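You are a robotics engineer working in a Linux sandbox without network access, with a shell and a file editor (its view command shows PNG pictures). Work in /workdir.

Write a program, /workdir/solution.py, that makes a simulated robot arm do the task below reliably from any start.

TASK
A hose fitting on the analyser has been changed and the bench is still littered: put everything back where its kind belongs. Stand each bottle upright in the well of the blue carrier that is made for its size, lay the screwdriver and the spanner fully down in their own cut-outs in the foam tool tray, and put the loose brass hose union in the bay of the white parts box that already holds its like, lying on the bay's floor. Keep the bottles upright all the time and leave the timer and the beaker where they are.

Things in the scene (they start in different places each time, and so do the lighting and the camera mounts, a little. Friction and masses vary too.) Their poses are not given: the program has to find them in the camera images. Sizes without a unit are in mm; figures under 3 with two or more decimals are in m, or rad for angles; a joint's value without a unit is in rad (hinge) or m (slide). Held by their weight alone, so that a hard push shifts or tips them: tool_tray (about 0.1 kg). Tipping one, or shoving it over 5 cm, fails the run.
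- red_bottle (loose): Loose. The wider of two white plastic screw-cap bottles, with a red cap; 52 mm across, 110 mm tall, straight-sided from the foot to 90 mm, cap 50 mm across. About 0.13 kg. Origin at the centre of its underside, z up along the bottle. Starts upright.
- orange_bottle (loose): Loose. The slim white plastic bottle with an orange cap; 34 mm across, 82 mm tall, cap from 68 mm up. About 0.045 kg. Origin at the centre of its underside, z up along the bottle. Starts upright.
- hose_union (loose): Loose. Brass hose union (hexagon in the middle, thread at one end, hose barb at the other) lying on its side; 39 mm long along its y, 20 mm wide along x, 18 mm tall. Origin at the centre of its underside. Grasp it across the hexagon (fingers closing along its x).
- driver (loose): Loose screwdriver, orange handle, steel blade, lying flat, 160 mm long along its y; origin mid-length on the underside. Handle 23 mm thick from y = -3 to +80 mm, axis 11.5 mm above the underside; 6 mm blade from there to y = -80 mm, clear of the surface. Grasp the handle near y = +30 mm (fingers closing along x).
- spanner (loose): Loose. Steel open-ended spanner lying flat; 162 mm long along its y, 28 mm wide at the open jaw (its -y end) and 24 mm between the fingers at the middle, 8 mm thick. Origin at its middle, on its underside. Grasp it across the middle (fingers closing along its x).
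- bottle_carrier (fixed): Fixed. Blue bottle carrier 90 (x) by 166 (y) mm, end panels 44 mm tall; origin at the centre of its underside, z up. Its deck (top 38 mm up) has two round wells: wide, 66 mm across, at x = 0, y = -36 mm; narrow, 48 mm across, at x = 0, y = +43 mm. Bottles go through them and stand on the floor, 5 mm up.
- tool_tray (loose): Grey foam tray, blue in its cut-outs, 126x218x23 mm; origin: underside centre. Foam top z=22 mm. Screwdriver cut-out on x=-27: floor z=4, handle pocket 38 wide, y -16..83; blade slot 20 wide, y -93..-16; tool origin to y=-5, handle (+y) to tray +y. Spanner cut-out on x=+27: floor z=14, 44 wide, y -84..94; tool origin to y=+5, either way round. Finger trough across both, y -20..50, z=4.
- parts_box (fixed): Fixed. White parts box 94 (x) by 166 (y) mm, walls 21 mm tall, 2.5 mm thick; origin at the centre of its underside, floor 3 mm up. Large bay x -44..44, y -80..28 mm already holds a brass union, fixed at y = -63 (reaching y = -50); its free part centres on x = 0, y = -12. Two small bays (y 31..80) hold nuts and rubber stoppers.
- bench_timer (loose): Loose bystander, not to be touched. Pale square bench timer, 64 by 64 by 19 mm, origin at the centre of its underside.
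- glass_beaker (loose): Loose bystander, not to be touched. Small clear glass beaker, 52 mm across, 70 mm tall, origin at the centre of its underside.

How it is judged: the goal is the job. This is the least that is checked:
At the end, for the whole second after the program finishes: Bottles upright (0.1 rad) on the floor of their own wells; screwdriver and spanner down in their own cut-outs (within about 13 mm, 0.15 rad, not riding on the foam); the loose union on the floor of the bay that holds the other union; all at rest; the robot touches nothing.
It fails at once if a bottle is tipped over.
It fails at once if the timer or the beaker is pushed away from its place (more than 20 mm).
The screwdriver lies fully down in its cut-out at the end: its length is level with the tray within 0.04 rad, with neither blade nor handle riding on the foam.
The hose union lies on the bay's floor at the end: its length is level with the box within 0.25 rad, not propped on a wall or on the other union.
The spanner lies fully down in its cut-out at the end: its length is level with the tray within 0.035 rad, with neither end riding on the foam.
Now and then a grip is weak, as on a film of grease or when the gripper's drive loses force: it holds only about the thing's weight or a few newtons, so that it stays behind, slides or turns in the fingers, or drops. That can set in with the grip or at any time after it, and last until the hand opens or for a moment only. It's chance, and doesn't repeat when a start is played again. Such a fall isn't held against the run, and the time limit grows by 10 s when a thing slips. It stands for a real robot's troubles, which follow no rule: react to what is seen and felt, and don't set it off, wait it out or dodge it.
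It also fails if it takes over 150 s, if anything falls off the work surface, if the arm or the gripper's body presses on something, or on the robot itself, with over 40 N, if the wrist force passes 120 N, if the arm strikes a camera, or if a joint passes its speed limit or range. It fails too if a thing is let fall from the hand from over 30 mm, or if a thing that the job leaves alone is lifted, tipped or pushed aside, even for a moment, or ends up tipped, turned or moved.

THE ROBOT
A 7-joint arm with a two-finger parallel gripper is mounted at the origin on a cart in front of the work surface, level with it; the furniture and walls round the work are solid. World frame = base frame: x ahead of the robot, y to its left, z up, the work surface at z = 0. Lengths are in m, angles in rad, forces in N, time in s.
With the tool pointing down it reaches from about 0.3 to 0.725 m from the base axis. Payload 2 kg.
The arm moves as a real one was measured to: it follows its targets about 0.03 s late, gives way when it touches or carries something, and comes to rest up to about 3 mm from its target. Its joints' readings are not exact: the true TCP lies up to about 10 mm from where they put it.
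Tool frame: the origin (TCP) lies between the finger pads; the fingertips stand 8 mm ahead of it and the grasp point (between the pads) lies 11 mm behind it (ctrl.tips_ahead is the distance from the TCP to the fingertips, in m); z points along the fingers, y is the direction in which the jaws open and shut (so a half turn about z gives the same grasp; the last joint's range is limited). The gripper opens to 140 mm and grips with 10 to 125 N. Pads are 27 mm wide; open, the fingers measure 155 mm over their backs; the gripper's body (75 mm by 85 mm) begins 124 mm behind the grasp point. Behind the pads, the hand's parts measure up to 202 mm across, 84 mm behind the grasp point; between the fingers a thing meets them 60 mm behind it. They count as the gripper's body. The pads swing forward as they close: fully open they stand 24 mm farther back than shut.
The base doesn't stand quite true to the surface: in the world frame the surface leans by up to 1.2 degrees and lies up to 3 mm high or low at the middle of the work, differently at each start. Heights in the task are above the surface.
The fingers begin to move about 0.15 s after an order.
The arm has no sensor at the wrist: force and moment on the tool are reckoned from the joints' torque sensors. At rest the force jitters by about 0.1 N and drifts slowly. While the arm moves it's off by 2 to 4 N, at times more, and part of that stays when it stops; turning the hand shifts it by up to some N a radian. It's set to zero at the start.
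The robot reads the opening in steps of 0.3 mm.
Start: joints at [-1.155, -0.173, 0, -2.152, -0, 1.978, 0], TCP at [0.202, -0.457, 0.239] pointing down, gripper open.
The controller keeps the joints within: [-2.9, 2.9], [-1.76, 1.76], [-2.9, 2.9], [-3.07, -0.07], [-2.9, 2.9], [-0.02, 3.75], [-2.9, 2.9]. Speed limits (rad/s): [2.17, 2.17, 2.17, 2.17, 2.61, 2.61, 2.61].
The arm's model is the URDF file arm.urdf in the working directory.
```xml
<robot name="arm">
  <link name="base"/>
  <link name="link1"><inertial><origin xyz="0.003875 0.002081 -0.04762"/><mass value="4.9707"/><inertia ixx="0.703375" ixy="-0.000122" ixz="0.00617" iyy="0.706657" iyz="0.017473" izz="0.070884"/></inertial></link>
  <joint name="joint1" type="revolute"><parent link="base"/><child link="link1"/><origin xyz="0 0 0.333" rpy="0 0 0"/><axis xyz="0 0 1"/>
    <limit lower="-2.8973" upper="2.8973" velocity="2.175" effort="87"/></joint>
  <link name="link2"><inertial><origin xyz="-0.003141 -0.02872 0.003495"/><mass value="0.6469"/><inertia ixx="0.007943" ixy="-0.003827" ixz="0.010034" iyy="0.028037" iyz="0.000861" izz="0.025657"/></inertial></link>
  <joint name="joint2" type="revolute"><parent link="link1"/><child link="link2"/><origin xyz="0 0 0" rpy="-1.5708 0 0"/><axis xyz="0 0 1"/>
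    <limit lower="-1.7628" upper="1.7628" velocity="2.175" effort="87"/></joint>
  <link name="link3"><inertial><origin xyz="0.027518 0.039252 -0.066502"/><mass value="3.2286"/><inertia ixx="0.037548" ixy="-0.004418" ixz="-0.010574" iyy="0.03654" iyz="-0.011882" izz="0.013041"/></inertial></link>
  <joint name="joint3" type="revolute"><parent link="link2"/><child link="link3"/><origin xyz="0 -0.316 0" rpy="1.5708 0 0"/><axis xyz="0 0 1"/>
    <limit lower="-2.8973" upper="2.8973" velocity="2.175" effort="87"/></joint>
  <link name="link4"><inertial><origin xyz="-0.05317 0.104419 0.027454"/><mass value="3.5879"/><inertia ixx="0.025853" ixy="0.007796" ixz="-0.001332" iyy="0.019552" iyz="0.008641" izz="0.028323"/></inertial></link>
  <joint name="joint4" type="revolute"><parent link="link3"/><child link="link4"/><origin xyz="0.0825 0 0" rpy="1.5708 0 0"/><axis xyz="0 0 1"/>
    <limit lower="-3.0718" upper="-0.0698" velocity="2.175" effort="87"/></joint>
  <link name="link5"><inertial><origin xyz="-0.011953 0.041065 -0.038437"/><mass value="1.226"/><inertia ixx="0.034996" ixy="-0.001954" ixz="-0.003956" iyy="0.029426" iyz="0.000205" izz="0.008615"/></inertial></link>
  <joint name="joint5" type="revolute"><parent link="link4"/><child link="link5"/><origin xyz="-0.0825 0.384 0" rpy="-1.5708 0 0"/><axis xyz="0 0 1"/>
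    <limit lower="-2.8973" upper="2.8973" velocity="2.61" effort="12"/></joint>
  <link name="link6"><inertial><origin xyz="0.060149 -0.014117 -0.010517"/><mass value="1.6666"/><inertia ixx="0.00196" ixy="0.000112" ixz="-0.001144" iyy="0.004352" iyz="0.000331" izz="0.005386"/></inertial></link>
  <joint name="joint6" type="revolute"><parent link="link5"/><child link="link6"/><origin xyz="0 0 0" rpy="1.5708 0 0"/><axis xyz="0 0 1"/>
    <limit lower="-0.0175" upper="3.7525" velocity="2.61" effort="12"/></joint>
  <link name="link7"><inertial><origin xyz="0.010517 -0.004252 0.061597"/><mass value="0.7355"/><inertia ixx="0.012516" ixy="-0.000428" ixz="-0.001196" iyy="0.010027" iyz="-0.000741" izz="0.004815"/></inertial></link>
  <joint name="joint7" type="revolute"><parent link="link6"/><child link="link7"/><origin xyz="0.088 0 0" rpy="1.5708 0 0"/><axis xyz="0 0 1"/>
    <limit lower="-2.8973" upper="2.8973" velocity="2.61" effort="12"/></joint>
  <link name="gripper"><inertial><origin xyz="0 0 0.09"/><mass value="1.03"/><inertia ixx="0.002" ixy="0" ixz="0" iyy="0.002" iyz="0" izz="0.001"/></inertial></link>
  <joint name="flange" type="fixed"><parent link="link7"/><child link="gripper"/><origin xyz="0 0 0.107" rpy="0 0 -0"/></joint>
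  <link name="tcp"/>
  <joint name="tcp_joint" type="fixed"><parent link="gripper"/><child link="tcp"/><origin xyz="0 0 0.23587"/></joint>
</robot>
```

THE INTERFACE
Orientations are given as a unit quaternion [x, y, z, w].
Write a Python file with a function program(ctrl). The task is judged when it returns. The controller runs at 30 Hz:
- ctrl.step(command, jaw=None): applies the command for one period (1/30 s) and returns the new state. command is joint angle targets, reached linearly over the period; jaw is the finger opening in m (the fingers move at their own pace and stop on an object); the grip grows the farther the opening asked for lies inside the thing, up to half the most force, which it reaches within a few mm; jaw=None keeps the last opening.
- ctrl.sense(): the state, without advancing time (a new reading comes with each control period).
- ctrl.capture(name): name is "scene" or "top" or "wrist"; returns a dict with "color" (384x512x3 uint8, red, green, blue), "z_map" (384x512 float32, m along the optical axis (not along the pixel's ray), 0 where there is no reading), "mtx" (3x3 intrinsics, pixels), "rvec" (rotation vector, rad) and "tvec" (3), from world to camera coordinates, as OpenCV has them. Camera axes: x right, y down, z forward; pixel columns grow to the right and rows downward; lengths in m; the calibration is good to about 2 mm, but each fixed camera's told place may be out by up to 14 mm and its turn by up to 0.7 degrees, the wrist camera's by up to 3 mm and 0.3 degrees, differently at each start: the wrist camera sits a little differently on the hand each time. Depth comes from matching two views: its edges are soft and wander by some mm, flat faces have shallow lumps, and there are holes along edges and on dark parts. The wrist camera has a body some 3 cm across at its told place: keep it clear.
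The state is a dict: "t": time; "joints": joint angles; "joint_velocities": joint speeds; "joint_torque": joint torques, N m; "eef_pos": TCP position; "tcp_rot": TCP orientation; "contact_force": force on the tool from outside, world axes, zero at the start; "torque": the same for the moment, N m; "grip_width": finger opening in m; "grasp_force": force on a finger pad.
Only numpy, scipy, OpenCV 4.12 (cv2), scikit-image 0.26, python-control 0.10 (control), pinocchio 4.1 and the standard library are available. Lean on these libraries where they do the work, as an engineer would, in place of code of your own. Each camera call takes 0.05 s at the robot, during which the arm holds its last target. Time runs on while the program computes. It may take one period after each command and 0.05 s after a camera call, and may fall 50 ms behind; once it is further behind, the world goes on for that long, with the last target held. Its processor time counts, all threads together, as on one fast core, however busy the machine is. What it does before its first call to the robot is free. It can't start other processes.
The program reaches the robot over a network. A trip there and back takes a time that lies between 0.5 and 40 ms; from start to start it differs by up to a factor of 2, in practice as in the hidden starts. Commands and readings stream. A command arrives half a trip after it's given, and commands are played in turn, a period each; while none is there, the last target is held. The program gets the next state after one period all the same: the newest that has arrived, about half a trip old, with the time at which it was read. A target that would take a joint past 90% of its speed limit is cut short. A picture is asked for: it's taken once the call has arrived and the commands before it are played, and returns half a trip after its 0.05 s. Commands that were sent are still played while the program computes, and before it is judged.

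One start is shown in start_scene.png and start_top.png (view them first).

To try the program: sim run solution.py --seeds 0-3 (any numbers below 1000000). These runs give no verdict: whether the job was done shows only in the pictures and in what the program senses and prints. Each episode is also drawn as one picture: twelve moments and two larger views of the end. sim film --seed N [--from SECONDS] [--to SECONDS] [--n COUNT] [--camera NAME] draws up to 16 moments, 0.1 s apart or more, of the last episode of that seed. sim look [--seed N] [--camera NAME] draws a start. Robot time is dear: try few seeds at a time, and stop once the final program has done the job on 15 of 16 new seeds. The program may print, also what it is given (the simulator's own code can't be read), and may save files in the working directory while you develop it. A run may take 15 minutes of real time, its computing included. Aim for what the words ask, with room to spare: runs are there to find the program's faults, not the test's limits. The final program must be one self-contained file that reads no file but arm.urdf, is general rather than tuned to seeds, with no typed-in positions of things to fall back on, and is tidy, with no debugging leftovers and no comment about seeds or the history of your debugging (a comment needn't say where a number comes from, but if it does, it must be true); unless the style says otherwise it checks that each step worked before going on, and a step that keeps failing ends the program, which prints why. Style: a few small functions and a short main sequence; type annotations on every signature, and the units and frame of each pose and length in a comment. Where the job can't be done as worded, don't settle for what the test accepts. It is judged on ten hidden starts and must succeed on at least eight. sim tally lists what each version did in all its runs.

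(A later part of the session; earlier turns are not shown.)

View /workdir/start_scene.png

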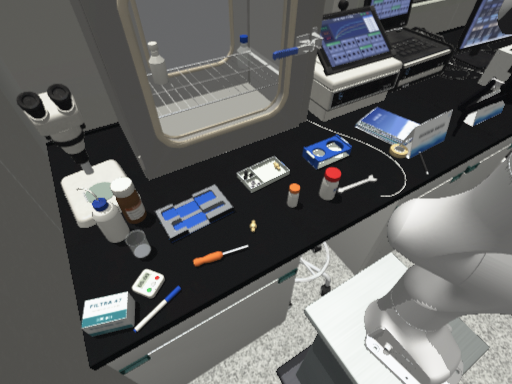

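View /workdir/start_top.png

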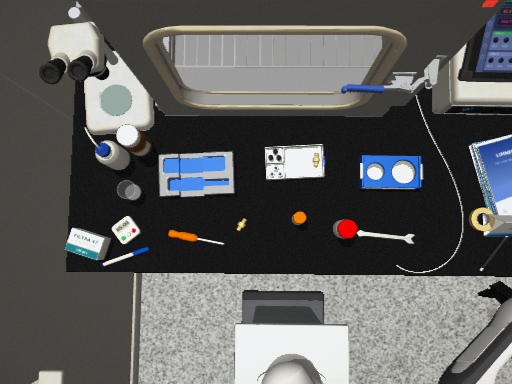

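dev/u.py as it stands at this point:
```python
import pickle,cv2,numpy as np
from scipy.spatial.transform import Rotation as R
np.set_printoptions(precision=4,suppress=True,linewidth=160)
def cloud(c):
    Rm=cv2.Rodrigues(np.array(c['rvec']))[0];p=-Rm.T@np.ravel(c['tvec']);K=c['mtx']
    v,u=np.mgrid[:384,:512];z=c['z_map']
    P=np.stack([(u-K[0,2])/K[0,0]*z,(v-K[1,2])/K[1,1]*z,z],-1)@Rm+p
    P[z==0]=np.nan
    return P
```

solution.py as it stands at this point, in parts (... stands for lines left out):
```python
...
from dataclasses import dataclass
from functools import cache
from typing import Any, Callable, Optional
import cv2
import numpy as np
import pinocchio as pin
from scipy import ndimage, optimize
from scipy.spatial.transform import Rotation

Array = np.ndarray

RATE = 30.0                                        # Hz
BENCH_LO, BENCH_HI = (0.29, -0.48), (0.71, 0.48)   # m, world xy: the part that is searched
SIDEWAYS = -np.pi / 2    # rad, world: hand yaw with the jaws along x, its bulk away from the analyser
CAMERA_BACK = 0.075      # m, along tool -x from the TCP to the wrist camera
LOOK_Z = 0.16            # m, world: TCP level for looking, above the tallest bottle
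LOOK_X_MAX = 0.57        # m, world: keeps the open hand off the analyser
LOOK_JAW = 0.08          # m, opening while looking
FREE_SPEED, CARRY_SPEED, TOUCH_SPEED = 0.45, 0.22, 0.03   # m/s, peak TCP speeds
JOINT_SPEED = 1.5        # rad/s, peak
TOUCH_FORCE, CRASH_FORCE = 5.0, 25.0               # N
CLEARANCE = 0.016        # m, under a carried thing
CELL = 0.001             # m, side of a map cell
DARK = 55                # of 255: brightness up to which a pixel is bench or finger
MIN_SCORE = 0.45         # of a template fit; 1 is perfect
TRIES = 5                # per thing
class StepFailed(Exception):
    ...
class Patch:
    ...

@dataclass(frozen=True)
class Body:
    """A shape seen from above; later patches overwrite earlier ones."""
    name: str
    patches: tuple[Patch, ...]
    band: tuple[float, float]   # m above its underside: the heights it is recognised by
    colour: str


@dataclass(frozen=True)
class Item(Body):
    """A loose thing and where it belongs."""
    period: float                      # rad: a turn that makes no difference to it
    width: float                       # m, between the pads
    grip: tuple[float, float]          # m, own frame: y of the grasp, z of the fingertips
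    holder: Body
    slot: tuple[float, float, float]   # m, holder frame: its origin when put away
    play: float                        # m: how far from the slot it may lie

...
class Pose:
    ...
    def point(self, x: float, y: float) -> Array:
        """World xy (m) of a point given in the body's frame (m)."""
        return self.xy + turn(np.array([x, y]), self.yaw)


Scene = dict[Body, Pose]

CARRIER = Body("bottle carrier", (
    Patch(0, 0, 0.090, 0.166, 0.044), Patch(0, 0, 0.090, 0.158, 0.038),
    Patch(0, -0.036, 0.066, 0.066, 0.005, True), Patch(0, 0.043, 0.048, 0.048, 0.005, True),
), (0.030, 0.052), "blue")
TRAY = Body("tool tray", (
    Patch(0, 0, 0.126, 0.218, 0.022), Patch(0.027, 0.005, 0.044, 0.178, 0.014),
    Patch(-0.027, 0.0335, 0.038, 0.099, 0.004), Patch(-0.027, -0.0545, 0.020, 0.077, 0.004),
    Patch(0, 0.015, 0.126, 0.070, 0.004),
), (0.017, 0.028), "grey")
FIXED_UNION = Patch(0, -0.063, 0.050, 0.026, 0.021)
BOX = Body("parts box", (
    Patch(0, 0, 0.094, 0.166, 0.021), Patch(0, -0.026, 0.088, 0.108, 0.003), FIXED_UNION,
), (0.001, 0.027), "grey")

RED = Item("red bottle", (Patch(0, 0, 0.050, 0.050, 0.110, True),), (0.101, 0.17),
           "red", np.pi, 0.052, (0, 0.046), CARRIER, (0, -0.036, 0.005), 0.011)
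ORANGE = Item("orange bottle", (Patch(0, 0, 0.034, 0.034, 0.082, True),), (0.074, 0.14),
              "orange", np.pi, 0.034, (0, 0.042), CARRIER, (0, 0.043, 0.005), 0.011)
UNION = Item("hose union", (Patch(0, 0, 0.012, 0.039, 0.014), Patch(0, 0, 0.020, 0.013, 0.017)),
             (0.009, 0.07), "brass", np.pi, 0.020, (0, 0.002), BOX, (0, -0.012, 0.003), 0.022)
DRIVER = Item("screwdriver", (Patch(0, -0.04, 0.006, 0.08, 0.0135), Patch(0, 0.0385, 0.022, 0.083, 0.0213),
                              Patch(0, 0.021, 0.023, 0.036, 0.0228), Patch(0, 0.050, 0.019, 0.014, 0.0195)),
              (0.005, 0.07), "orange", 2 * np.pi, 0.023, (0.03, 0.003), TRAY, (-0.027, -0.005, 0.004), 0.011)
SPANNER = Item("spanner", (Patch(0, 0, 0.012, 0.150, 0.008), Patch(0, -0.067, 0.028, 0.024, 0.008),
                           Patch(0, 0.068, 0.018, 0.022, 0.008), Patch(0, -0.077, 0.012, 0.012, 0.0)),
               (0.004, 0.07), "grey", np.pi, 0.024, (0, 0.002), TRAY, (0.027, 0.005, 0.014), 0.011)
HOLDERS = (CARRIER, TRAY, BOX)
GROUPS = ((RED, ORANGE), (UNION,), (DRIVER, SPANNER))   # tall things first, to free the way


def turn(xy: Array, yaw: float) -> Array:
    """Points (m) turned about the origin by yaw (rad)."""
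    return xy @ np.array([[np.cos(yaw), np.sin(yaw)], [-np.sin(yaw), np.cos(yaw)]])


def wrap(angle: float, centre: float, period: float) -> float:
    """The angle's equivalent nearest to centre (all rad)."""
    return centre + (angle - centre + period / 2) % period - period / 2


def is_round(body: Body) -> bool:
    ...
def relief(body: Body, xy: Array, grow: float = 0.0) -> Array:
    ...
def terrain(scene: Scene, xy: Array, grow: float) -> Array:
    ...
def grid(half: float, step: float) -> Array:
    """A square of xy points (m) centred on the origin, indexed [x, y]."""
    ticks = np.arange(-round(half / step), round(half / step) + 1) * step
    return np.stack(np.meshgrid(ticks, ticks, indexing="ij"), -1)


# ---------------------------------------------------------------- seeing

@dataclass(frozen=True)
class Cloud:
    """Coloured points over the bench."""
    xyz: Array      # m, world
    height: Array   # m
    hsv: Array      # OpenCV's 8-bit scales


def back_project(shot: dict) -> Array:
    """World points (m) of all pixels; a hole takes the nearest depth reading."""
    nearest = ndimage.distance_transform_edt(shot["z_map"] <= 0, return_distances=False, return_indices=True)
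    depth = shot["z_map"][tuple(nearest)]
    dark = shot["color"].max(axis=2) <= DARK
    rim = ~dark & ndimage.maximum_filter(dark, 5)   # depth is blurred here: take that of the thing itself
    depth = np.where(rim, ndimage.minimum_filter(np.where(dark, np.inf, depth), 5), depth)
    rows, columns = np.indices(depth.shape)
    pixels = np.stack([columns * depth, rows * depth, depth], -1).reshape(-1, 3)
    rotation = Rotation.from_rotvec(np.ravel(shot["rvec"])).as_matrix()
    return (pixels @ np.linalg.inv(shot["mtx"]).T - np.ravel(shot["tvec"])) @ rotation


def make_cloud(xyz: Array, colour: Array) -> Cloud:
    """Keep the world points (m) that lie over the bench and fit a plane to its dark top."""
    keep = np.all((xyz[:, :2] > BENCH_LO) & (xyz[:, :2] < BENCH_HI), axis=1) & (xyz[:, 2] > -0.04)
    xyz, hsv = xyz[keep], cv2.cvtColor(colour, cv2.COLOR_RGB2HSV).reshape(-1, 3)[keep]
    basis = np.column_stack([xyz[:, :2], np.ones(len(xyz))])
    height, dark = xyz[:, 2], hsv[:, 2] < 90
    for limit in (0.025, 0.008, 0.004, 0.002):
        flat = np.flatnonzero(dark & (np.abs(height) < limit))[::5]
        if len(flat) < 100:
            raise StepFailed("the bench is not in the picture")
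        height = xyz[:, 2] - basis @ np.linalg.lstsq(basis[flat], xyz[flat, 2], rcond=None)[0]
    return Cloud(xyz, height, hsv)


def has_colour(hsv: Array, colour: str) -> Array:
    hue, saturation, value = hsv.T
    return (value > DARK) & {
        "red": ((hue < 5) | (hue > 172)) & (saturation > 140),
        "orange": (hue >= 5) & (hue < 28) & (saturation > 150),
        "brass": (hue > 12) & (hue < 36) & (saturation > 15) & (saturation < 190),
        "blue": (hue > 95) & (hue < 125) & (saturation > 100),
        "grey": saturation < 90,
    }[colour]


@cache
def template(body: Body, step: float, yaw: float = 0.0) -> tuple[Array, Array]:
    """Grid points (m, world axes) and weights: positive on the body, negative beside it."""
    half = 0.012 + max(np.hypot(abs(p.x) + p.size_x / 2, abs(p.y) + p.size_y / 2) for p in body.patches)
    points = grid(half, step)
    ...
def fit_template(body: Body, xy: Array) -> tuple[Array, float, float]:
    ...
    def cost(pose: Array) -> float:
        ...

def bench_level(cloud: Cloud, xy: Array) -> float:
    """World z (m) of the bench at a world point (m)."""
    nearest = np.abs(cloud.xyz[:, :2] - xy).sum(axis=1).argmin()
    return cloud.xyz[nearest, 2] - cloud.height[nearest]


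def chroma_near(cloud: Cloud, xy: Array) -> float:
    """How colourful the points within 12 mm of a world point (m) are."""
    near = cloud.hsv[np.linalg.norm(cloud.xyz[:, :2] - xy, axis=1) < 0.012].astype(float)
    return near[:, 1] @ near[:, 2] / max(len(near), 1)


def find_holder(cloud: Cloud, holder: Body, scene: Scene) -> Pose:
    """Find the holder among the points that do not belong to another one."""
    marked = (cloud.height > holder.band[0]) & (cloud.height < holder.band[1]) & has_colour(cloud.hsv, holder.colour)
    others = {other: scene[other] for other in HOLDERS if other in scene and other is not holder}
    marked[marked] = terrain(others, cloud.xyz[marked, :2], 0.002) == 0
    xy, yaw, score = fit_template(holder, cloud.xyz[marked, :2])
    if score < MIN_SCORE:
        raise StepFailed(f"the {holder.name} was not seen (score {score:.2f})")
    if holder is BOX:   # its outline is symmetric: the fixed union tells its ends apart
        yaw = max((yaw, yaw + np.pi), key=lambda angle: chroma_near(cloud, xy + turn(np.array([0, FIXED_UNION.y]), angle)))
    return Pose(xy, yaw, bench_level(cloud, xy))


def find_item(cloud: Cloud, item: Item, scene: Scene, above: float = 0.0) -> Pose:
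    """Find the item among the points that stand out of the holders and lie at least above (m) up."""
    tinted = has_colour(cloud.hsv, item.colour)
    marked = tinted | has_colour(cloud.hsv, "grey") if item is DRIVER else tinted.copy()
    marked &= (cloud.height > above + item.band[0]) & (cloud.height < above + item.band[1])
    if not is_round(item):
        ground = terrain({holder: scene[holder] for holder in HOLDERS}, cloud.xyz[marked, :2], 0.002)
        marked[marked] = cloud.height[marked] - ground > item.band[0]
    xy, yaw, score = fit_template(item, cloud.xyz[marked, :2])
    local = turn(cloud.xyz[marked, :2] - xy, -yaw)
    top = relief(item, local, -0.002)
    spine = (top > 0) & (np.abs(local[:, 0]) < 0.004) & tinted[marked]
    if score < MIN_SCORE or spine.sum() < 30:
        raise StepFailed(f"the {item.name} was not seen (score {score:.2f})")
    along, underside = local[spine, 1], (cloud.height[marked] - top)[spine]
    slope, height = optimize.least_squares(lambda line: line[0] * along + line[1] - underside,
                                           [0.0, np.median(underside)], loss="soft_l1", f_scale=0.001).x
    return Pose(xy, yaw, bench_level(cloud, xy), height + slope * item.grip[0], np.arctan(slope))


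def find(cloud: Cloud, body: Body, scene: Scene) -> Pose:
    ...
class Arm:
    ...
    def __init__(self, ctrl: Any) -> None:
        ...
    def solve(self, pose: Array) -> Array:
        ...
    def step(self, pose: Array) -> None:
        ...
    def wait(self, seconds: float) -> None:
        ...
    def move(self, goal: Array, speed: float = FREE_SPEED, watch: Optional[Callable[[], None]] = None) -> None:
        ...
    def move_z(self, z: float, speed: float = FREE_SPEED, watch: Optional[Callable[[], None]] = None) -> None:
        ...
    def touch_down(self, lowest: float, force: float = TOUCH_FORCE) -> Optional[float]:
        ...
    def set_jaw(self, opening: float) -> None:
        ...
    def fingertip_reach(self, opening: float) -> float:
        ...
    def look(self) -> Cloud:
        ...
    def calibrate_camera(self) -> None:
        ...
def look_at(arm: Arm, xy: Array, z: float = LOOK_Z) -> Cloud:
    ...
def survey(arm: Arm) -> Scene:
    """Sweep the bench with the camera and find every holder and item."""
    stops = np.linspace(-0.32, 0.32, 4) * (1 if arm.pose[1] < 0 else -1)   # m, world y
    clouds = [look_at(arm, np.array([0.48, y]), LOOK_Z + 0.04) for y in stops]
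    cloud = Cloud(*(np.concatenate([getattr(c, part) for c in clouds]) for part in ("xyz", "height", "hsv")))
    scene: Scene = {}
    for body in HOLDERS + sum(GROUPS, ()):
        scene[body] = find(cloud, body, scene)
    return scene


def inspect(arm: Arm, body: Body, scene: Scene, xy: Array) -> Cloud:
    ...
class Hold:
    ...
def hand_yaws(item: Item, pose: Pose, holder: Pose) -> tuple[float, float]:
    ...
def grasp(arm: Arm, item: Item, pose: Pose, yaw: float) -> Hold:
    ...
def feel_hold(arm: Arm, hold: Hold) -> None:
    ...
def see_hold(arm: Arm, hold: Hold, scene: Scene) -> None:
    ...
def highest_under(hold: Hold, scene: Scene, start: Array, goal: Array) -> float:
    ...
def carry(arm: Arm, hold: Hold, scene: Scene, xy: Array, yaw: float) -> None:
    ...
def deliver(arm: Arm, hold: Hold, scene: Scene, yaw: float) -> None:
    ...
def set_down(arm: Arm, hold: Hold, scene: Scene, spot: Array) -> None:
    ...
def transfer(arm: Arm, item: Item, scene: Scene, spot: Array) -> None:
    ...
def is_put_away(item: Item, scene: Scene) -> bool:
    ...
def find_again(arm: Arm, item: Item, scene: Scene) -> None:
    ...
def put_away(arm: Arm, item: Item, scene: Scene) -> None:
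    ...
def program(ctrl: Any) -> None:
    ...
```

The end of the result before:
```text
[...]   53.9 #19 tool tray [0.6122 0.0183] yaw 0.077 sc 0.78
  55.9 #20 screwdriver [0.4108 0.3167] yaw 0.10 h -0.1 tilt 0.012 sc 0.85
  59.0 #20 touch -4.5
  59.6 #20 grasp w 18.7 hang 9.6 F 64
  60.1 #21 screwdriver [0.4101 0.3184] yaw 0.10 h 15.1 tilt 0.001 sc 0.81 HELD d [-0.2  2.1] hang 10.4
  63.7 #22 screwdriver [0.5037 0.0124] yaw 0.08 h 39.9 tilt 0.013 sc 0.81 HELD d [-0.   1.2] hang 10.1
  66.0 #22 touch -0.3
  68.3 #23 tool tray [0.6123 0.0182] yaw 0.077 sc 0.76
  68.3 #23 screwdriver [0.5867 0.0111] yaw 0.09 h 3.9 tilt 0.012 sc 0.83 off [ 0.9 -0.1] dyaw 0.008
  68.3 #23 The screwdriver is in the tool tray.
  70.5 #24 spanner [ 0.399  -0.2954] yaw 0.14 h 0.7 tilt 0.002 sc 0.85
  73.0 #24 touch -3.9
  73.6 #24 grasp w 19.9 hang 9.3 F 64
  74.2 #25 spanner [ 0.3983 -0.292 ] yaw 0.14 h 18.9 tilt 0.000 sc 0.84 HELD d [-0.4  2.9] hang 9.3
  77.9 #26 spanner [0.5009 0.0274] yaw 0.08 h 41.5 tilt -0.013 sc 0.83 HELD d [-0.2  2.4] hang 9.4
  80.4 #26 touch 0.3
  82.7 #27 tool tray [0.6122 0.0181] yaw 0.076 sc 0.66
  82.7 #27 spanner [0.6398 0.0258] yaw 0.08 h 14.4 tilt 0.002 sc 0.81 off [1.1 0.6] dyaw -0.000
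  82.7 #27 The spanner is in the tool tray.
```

```bash
cd /workdir; cat > dev/show.py <<'E'
import sys;sys.path[:0]=['dev','.']
from u import *
ims=[];C={}
for a in sys.argv[1:]:
    r,ks=a.split(':');L=pickle.load(open(f'data/r{r}.pkl','rb'))
    for k in ks.split(','):
        i=L['shots'][int(k)][0]['color'][...,::-1].copy();cv2.putText(i,f'{r}:{k}',(5,20),0,.6,(0,255,0),2);ims.append(i)
while len(ims)%3: ims.append(ims[0]*0)
cv2.imwrite('m.png',np.vstack([np.hstack(ims[i:i+3]) for i in range(0,len(ims),3)]))
E
python3 dev/show.py 1:3,4,5,9,13,20 2:16,22,26; python3 -c "
import pickle,cv2
L=pickle.load(open('data/r1.pkl','rb'))
import numpy as np
for k in (13,20):
  h=cv2.cvtColor(L['shots'][k][0]['color'],cv2.COLOR_RGB2HSV).reshape(-1,3);h=h[(h[:,0]>6)&(h[:,0]<40)&(h[:,1]>110)&(h[:,2]>150)];print(np.percentile(h,[5,50,95],axis=0))"
```

View /workdir/m.png

View /workdir/pics/film_5_0.png

```text
[[ 10.  119.  171. ]
 [ 19.  188.5 255. ]
 [ 25.  214.  255. ]]
[[  9.   124.95 168.95]
 [ 18.   194.   255.  ]
 [ 26.   213.   255.  ]]
```

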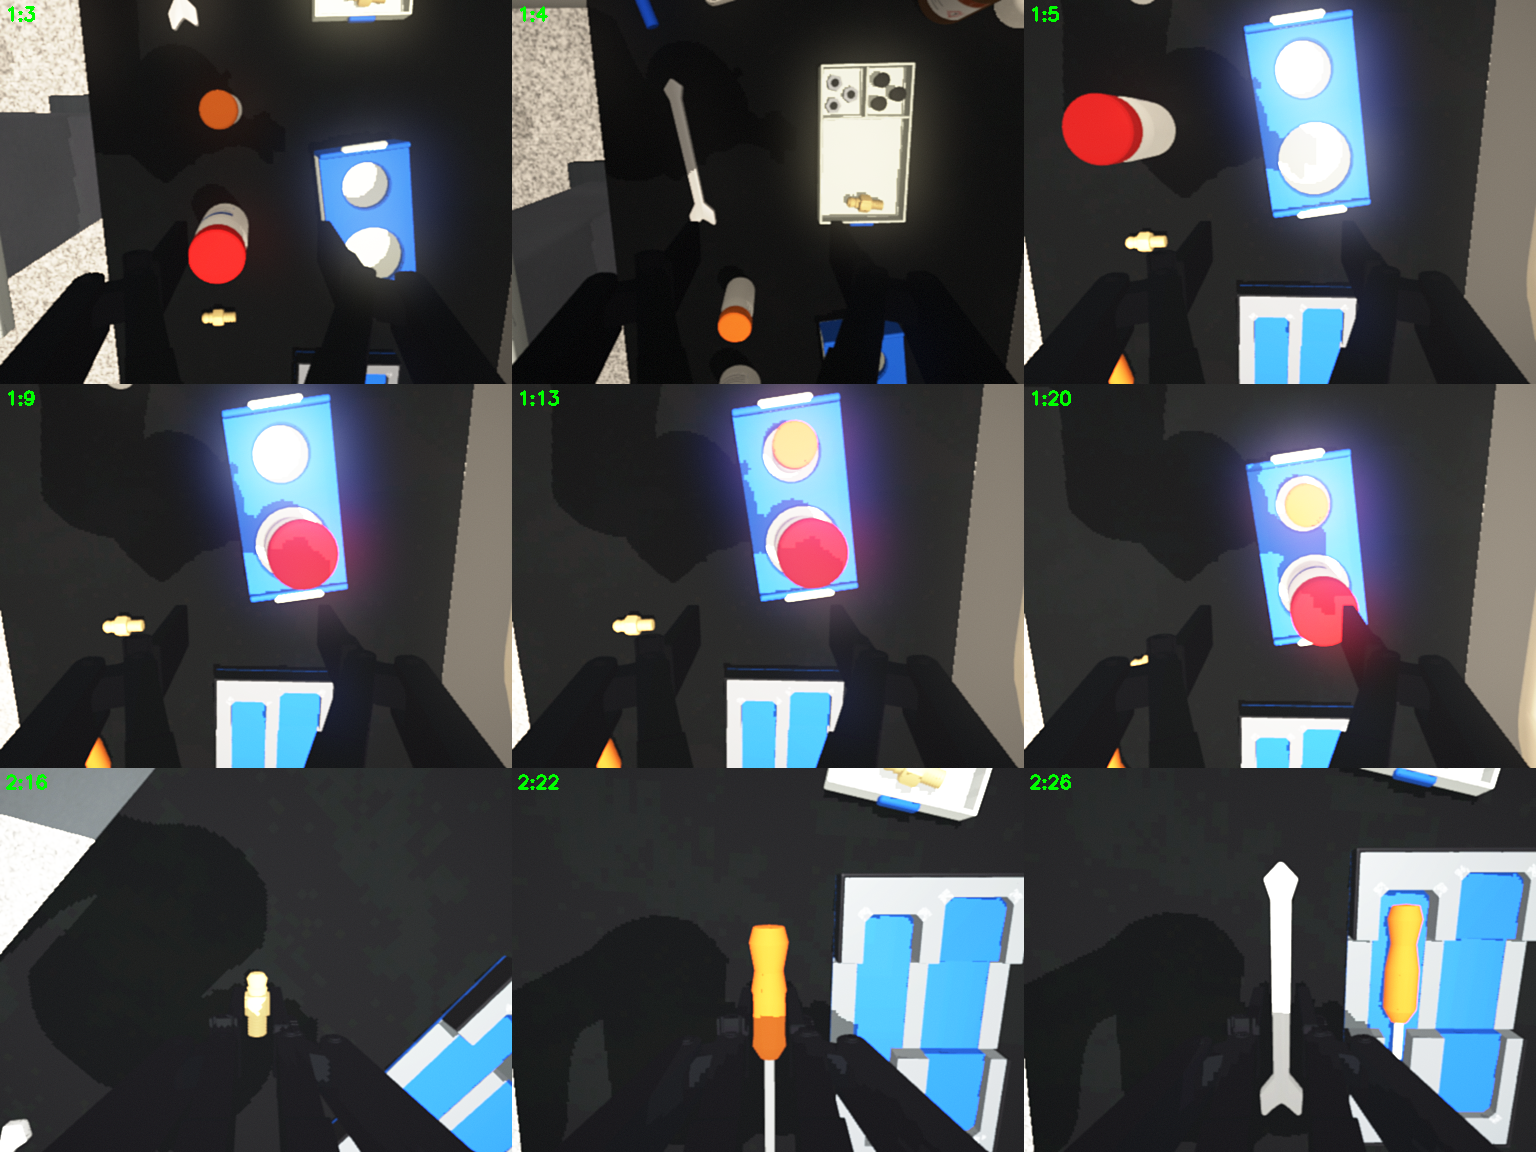

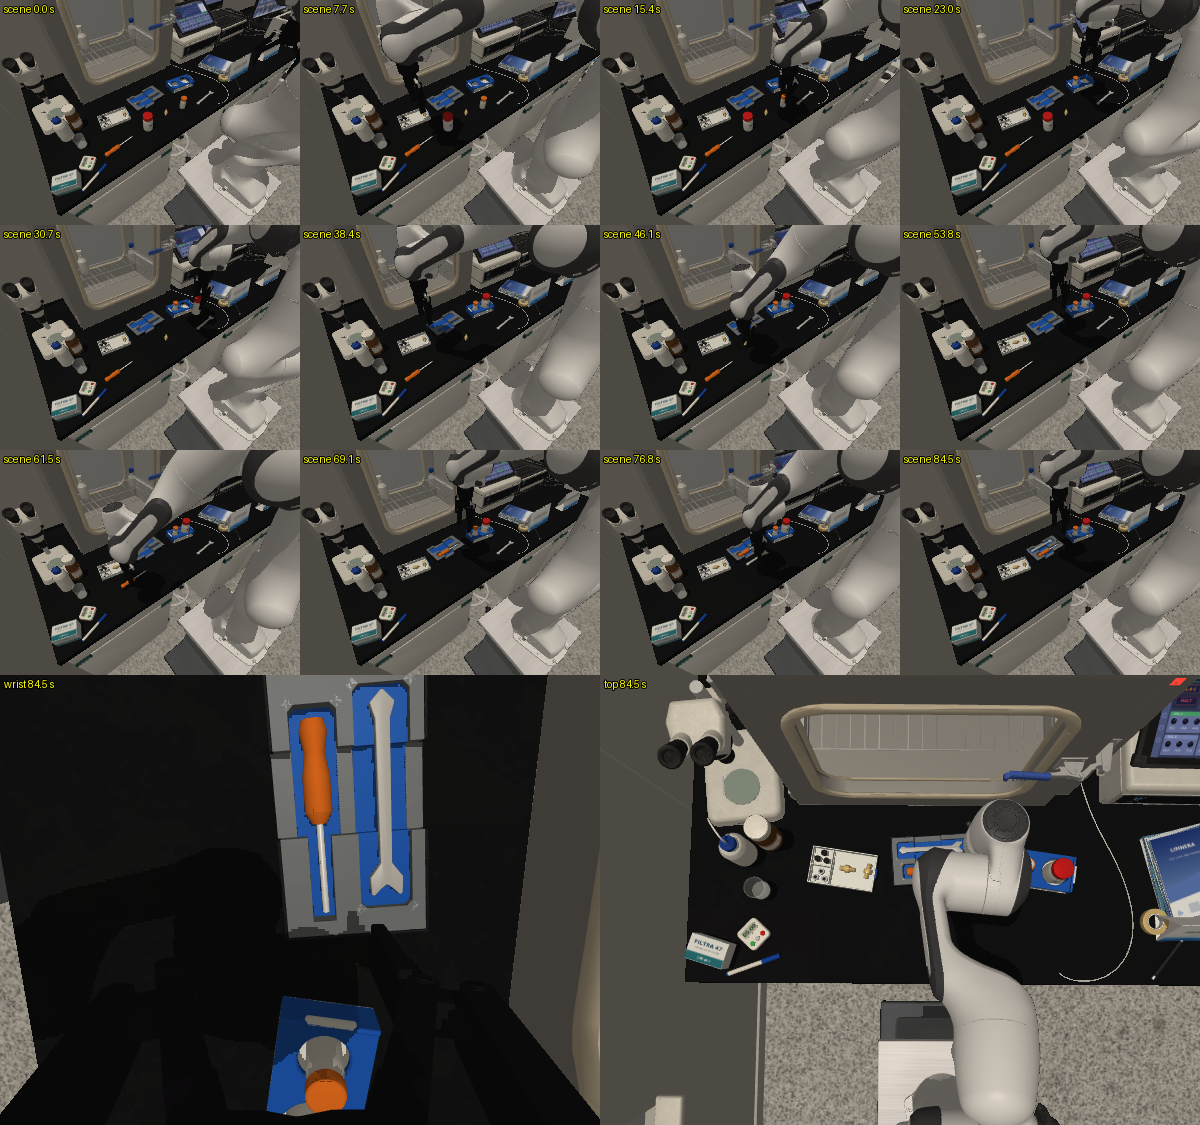

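```bash
cd /workdir; python3 - <<'E'
s=open('solution.py').read()
def rep(a,b):
    global s
    assert s.count(a)==1,a
    s=s.replace(a,b)
def cut(a,b,new):
    global s
    i=s.index(a);j=s.index(b,i);s=s[:i]+new+s[j:]
rep("(0.71, 0.48)","(0.71, 0.45)")
cut("DARK = 55","MIN_SCORE","")
rep("    colour: str\n","")
rep("    period: float ","    colour: str\n    period: float ")
rep(', "blue")',')');rep('0.028), "grey")','0.028))')
cut("FIXED_UNION =","\nRED =",'''BOX = Body("parts box", (
    Patch(0, 0, 0.094, 0.166, 0.021), Patch(0, -0.026, 0.088, 0.108, 0.003), Patch(0, -0.063, 0.050, 0.026, 0.021),
), (0.0018, 0.027))
''')
rep('"grey", np.pi','"steel", np.pi')
rep('''    hsv: Array      # OpenCV's 8-bit scales
''','''    hsv: Array      # OpenCV's 8-bit scales
    lit: Array      # brighter than the black bench and fingers


def is_lit(colour: Array) -> Array:
    value = colour.max(axis=2)
    return value > 1.5 * np.percentile(value, 35) + 15
''')
rep('''dark = shot["color"].max(axis=2) <= DARK''','''dark = ~is_lit(shot["color"])''')
rep("    height, dark = xyz[:, 2], hsv[:, 2] < 90\n","    height, lit = xyz[:, 2], is_lit(colour).ravel()[keep]\n")
rep("flatnonzero(dark &","flatnonzero(~lit &")
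rep("Cloud(xyz, height, hsv)","Cloud(xyz, height, hsv, lit)")
rep('''for part in ("xyz", "height", "hsv")))''','''for part in vars(clouds[0])))''')
cut("def has_colour","\n\n@cache",'''def has_colour(hsv: Array, colour: str) -> Array:
    """Generous colour classes: glare washes the colours out."""
    hue, saturation, value = hsv.T
    warm = (hue < 36) | (hue > 160)
    return {
        "red": ((hue < 8) | (hue > 155)) & (saturation > 60),
        "orange": warm & (saturation > 50),
        "brass": (warm & (saturation > 15)) | ((value > 245) & (saturation < 60)),
        "steel": ~warm | (saturation < 100),
    }[colour]
''')
cut("def chroma_near","def find_holder",'''def small_bay_height(cloud: Cloud, xy: Array, yaw: float) -> float:
    """Mean height (m) where the small bays begin, were the box at world xy (m) and yaw (rad)."""
    x, y = turn(cloud.xyz[:, :2] - xy, -yaw).T
    heights = cloud.height[(np.abs(x) < 0.035) & (y > 0.026) & (y < 0.048) & (cloud.height < 0.03)]
    return heights.sum() / max(len(heights), 1)


''')
rep(" & has_colour(cloud.hsv, holder.colour)"," & cloud.lit")
cut("    if holder is BOX:","    return Pose",'''    if holder is BOX:   # its outline is the same either way round
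        yaw = max((yaw, yaw + np.pi), key=lambda angle: small_bay_height(cloud, xy, angle))
''')
rep('''tinted | has_colour(cloud.hsv, "grey") if item is DRIVER else tinted.copy()''','''cloud.lit & (tinted | (item is DRIVER))   # the screwdriver's blade is of another colour''')
rep("spine = (top > 0) &","spine = (top > (0.015 if item is DRIVER else 0)) &")
open('solution.py','w').write(s)
E
cat > dev/reg.py <<'E'
import sys,re;sys.path[:0]=['dev','.']
from u import *
import solution as S
ft=S.fit_template;sc=[0]
def f(b,xy):
    r=ft(b,xy);sc[0]=r[2];return r
S.fit_template=f
B={b.name:b for b in S.HOLDERS+sum(S.GROUPS,())}
for r in sys.argv[1:]:
  L=pickle.load(open(f'data/r{r}.pkl','rb'));mk=lambda k:S.make_cloud(S.back_project(L['shots'][k][0]),L['shots'][k][0]['color'])
  cl=[mk(k) for k in (1,2,3,4)];C=S.Cloud(*(np.concatenate([getattr(c,p) for c in cl]) for p in vars(cl[0])));scene={};print('== run',r)
  for e in L['ev']:
    m=re.match(r'\s*\S+ #(\d+) (?:Trouble: the |Stopped: the )?([a-z ]+?) (\[|was not)',e)
    if not m or m[2] not in B: continue
    k=int(m[1]);b=B[m[2]];c=C if k==4 else mk(k);ab=0
    if 'HELD' in e: ab=float(re.search(r' h (\S+)',e)[1])/1e3-.012
    try:
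      p=S.find_item(c,b,scene,ab) if ab else S.find(c,b,scene)
      if k==4: scene[b]=p
      print('%-62s| %s yaw %.3f h %.1f tilt %.3f sc %.2f %s'%(e[7:68],p.xy,S.wrap(p.yaw,0,6.2832),p.height*1e3,p.tilt,sc[0],'H' if ab else ''))
    except S.StepFailed as x: print(e[7:68],'| FAIL',x)
E
OMP_NUM_THREADS=1 python3 dev/reg.py 1 2
```

```text
== run 1
#4 bottle carrier [ 0.5982 -0.0059] yaw 0.122 sc 0.81         | [ 0.5971 -0.0064] yaw 0.121 h 0.0 tilt 0.000 sc 0.77 
#4 tool tray [ 0.5843 -0.294 ] yaw -0.027 sc 0.88             | [ 0.5832 -0.2944] yaw -0.029 h 0.0 tilt 0.000 sc 0.86 
#4 parts box [0.5764 0.3164] yaw 3.024 sc 0.49                | [0.5804 0.2972] yaw -0.022 h 0.0 tilt 0.000 sc 0.47 
#4 red bottle [ 0.4451 -0.0116] yaw 0.00 h -0.0 tilt -0.020 s | [ 0.4438 -0.0115] yaw 0.000 h 0.0 tilt -0.021 sc 0.82 
#4 orange bottle [0.4471 0.1168] yaw 0.00 h -0.1 tilt 0.021 s | [0.4459 0.1167] yaw 0.000 h -0.1 tilt 0.023 sc 0.82 
#4 hose union [ 0.4329 -0.1275] yaw 1.69 h 0.0 tilt 0.028 sc  | [ 0.4317 -0.1275] yaw 1.692 h 0.1 tilt 0.026 sc 0.80 
#4 screwdriver [ 0.3939 -0.3055] yaw 0.30 h -0.1 tilt 0.006 s | [ 0.3926 -0.3053] yaw 0.300 h -0.1 tilt 0.006 sc 0.75 
#4 spanner [0.3955 0.2765] yaw 0.17 h 0.7 tilt -0.001 sc 0.82 | [0.3941 0.2767] yaw 0.169 h 0.7 tilt -0.001 sc 0.81 
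#5 bottle carrier [ 0.5977 -0.0055] yaw 0.141 sc 0.68         | [ 0.5962 -0.0054] yaw 0.135 h 0.0 tilt 0.000 sc 0.84 
#6 red bottle [ 0.4431 -0.0116] yaw 0.00 h 0.1 tilt -0.031 sc | [ 0.4418 -0.0116] yaw 0.000 h 0.1 tilt -0.030 sc 0.90 
#7 red bottle [ 0.4414 -0.01  ] yaw 0.00 h 15.1 tilt -0.028 s | [ 0.4402 -0.0099] yaw 0.000 h 15.1 tilt -0.028 sc 0.83 H
#8 red bottle [ 0.4906 -0.0402] yaw 0.00 h 59.0 tilt -0.023 s | [ 0.4893 -0.0404] yaw 0.000 h 59.0 tilt -0.023 sc 0.80 H
#9 bottle carrier [ 0.598  -0.0064] yaw 0.142 sc 0.54         | [ 0.5963 -0.0064] yaw 0.136 h 0.0 tilt 0.000 sc 0.76 
#9 red bottle [ 0.6041 -0.0416] yaw 0.00 h 4.9 tilt -0.025 sc | [ 0.6028 -0.0408] yaw 0.000 h 5.0 tilt -0.026 sc 0.89 
#10 orange bottle [0.445  0.1144] yaw 0.00 h -0.0 tilt 0.008  | [0.4436 0.1147] yaw 0.000 h -0.0 tilt 0.003 sc 0.85 
#11 orange bottle [0.4433 0.1158] yaw 0.00 h 15.2 tilt 0.024  | [0.4419 0.1157] yaw 0.000 h 15.2 tilt 0.025 sc 0.82 H
#12 orange bottle [0.4995 0.0373] yaw 0.00 h 59.2 tilt 0.039  | [0.4984 0.037 ] yaw 0.000 h 59.2 tilt 0.040 sc 0.80 H
#13 bottle carrier [ 0.598  -0.0059] yaw 0.143 sc 0.55        | [ 0.5964 -0.0063] yaw 0.138 h 0.0 tilt 0.000 sc 0.76 
#13 Trouble: the orange bottle was not seen.                  | [0.5906 0.0374] yaw 0.000 h 4.9 tilt 0.032 sc 0.88 
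#18 bottle carrier [ 0.5985 -0.0057] yaw 0.119 sc 0.79 | FAIL the bottle carrier was not seen (score 0.18)
#18 tool tray [ 0.5844 -0.294 ] yaw -0.030 sc 0.88 | FAIL the tool tray was not seen (score 0.03)
#18 parts box [0.5762 0.3167] yaw 3.020 sc 0.50               | [0.588  0.2957] yaw 0.065 h 0.0 tilt 0.000 sc 0.50 
#18 red bottle [ 0.6043 -0.0402] yaw 0.00 h 4.8 tilt -0.030 s | FAIL the red bottle was not seen
#18 orange bottle [0.5931 0.0387] yaw 0.00 h 4.7 tilt -0.025  | FAIL the orange bottle was not seen (score 0.08)
#18 hose union [ 0.4332 -0.1279] yaw 1.69 h 0.2 tilt 0.019 sc | [0.383  0.3405] yaw 0.167 h -4.7 tilt 0.006 sc 0.58 
#18 screwdriver [ 0.3938 -0.3059] yaw 0.30 h -0.0 tilt 0.008  | FAIL the screwdriver was not seen (score 0.53)
#18 spanner [0.3954 0.2764] yaw 0.17 h 0.6 tilt -0.002 sc 0.8 | [0.3936 0.2802] yaw 0.174 h 0.5 tilt 0.001 sc 0.81 
#19 bottle carrier [ 0.598 -0.006] yaw 0.141 sc 0.55          | [ 0.5965 -0.0066] yaw 0.138 h 0.0 tilt 0.000 sc 0.75 
#20 Stopped: the orange bottle was not seen.                  | [0.5904 0.0373] yaw 0.000 h 4.8 tilt 0.031 sc 0.87 
== run 2
#4 bottle carrier [ 0.5844 -0.2492] yaw -0.150 sc 0.81        | [ 0.5854 -0.2495] yaw -0.152 h 0.0 tilt 0.000 sc 0.76 
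#4 tool tray [0.6116 0.0187] yaw 0.068 sc 0.86                | [0.6127 0.0186] yaw 0.068 h 0.0 tilt 0.000 sc 0.85 
#4 parts box [0.5854 0.2549] yaw 6.147 sc 0.64                | [0.587  0.2576] yaw -0.140 h 0.0 tilt 0.000 sc 0.60 
#4 red bottle [0.4194 0.1342] yaw 0.00 h -0.1 tilt -0.014 sc  | [0.4206 0.134 ] yaw 0.000 h -0.0 tilt -0.012 sc 0.83 
#4 orange bottle [ 0.4249 -0.122 ] yaw 0.00 h -0.3 tilt -0.00 | [ 0.4258 -0.1219] yaw 0.000 h -0.3 tilt -0.008 sc 0.80 
#4 hose union [ 0.4458 -0.0135] yaw 0.81 h 0.5 tilt 0.030 sc  | [0.4072 0.3775] yaw 0.384 h 5.0 tilt 0.065 sc 0.65 
#4 screwdriver [0.412 0.316] yaw 0.09 h -0.1 tilt 0.003 sc 0. | [0.4131 0.316 ] yaw 0.094 h -0.1 tilt 0.004 sc 0.85 
#4 spanner [ 0.4008 -0.2953] yaw 0.16 h 0.7 tilt -0.003 sc 0. | [ 0.4019 -0.2953] yaw 0.161 h 0.7 tilt -0.003 sc 0.75 
#5 bottle carrier [ 0.5834 -0.2491] yaw -0.137 sc 0.85        | [ 0.5845 -0.249 ] yaw -0.139 h 0.0 tilt 0.000 sc 0.82 
#6 orange bottle [ 0.424 -0.123] yaw 0.00 h -0.5 tilt -0.007  | [ 0.425 -0.123] yaw 0.000 h -0.5 tilt -0.007 sc 0.89 
#7 orange bottle [ 0.4225 -0.1211] yaw 0.00 h 15.6 tilt -0.00 | [ 0.4236 -0.121 ] yaw 0.000 h 15.6 tilt -0.007 sc 0.86 H
#8 orange bottle [ 0.486  -0.2049] yaw 0.00 h 59.3 tilt -0.00 | [ 0.4871 -0.205 ] yaw 0.000 h 59.3 tilt -0.007 sc 0.85 H
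#9 bottle carrier [ 0.5834 -0.2493] yaw -0.137 sc 0.85        | [ 0.5845 -0.2493] yaw -0.138 h 0.0 tilt 0.000 sc 0.81 
#9 orange bottle [ 0.5888 -0.2066] yaw 0.00 h 4.7 tilt -0.022 | [ 0.5901 -0.2062] yaw 0.000 h 4.7 tilt -0.023 sc 0.88 
#10 red bottle [0.4192 0.1336] yaw 0.00 h -0.1 tilt -0.005 sc | [0.4202 0.1336] yaw 0.000 h -0.2 tilt -0.005 sc 0.89 
#11 red bottle [0.4183 0.135 ] yaw 0.00 h 31.9 tilt -0.005 sc | [0.4192 0.1345] yaw 0.000 h 32.0 tilt -0.004 sc 0.83 H
#12 red bottle [ 0.4768 -0.2826] yaw 0.00 h 61.2 tilt 0.011 s | [ 0.4779 -0.2827] yaw 0.000 h 61.2 tilt 0.011 sc 0.84 H
#13 bottle carrier [ 0.5832 -0.2497] yaw -0.138 sc 0.81       | [ 0.5843 -0.2501] yaw -0.137 h 0.0 tilt 0.000 sc 0.76 
#13 red bottle [ 0.5757 -0.2835] yaw 0.00 h 4.9 tilt -0.008 s | [ 0.5771 -0.2838] yaw 0.000 h 4.9 tilt -0.006 sc 0.90 
#14 parts box [0.586  0.2549] yaw 6.145 sc 0.78               | [0.5871 0.2548] yaw -0.139 h 0.0 tilt 0.000 sc 0.78 
#15 hose union [ 0.4458 -0.0112] yaw 0.79 h 0.3 tilt 0.020 sc | [ 0.447  -0.0113] yaw 0.792 h 0.4 tilt 0.025 sc 0.87 
#16 hose union [ 0.4441 -0.0099] yaw 0.80 h 19.3 tilt -0.004  | [ 0.4448 -0.0091] yaw 0.781 h 19.7 tilt 0.000 sc 0.78 H
#17 hose union [0.4935 0.2451] yaw 3.01 h 36.5 tilt 0.026 sc  | [0.4945 0.2446] yaw 3.020 h 36.6 tilt 0.019 sc 0.77 H
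#18 parts box [0.5861 0.255 ] yaw 6.147 sc 0.75               | [0.5872 0.2546] yaw -0.139 h 0.0 tilt 0.000 sc 0.78 
#18 hose union [0.586  0.2442] yaw 2.98 h 3.3 tilt -0.014 sc  | [0.5872 0.2441] yaw 2.985 h 3.3 tilt -0.015 sc 0.78 
#19 tool tray [0.6122 0.0183] yaw 0.077 sc 0.78               | [0.6132 0.0185] yaw 0.076 h 0.0 tilt 0.000 sc 0.75 
#20 screwdriver [0.4108 0.3167] yaw 0.10 h -0.1 tilt 0.012 sc | [0.412  0.3165] yaw 0.098 h -0.1 tilt 0.013 sc 0.85 
#21 screwdriver [0.4101 0.3184] yaw 0.10 h 15.1 tilt 0.001 sc | [0.4112 0.3183] yaw 0.098 h 15.0 tilt 0.002 sc 0.81 H
#22 screwdriver [0.5037 0.0124] yaw 0.08 h 39.9 tilt 0.013 sc | [0.5048 0.0125] yaw 0.073 h 39.9 tilt 0.013 sc 0.81 H
#23 tool tray [0.6123 0.0182] yaw 0.077 sc 0.76               | [0.6133 0.0184] yaw 0.077 h 0.0 tilt 0.000 sc 0.67 
#23 screwdriver [0.5867 0.0111] yaw 0.09 h 3.9 tilt 0.012 sc  | [0.5876 0.011 ] yaw 0.087 h 3.9 tilt 0.012 sc 0.81 
#24 spanner [ 0.399  -0.2954] yaw 0.14 h 0.7 tilt 0.002 sc 0. | [ 0.4001 -0.2954] yaw 0.141 h 0.7 tilt 0.002 sc 0.85 
#25 spanner [ 0.3983 -0.292 ] yaw 0.14 h 18.9 tilt 0.000 sc 0 | [ 0.3994 -0.2921] yaw 0.141 h 18.9 tilt 0.000 sc 0.84 H
#26 spanner [0.5009 0.0274] yaw 0.08 h 41.5 tilt -0.013 sc 0. | [0.502  0.0275] yaw 0.079 h 41.5 tilt -0.013 sc 0.84 H
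#27 tool tray [0.6122 0.0181] yaw 0.076 sc 0.66               | [0.6133 0.0182] yaw 0.077 h 0.0 tilt 0.000 sc 0.57 
#27 spanner [0.6398 0.0258] yaw 0.08 h 14.4 tilt 0.002 sc 0.8 | [0.6409 0.0253] yaw 0.073 h 14.4 tilt 0.002 sc 0.78
```

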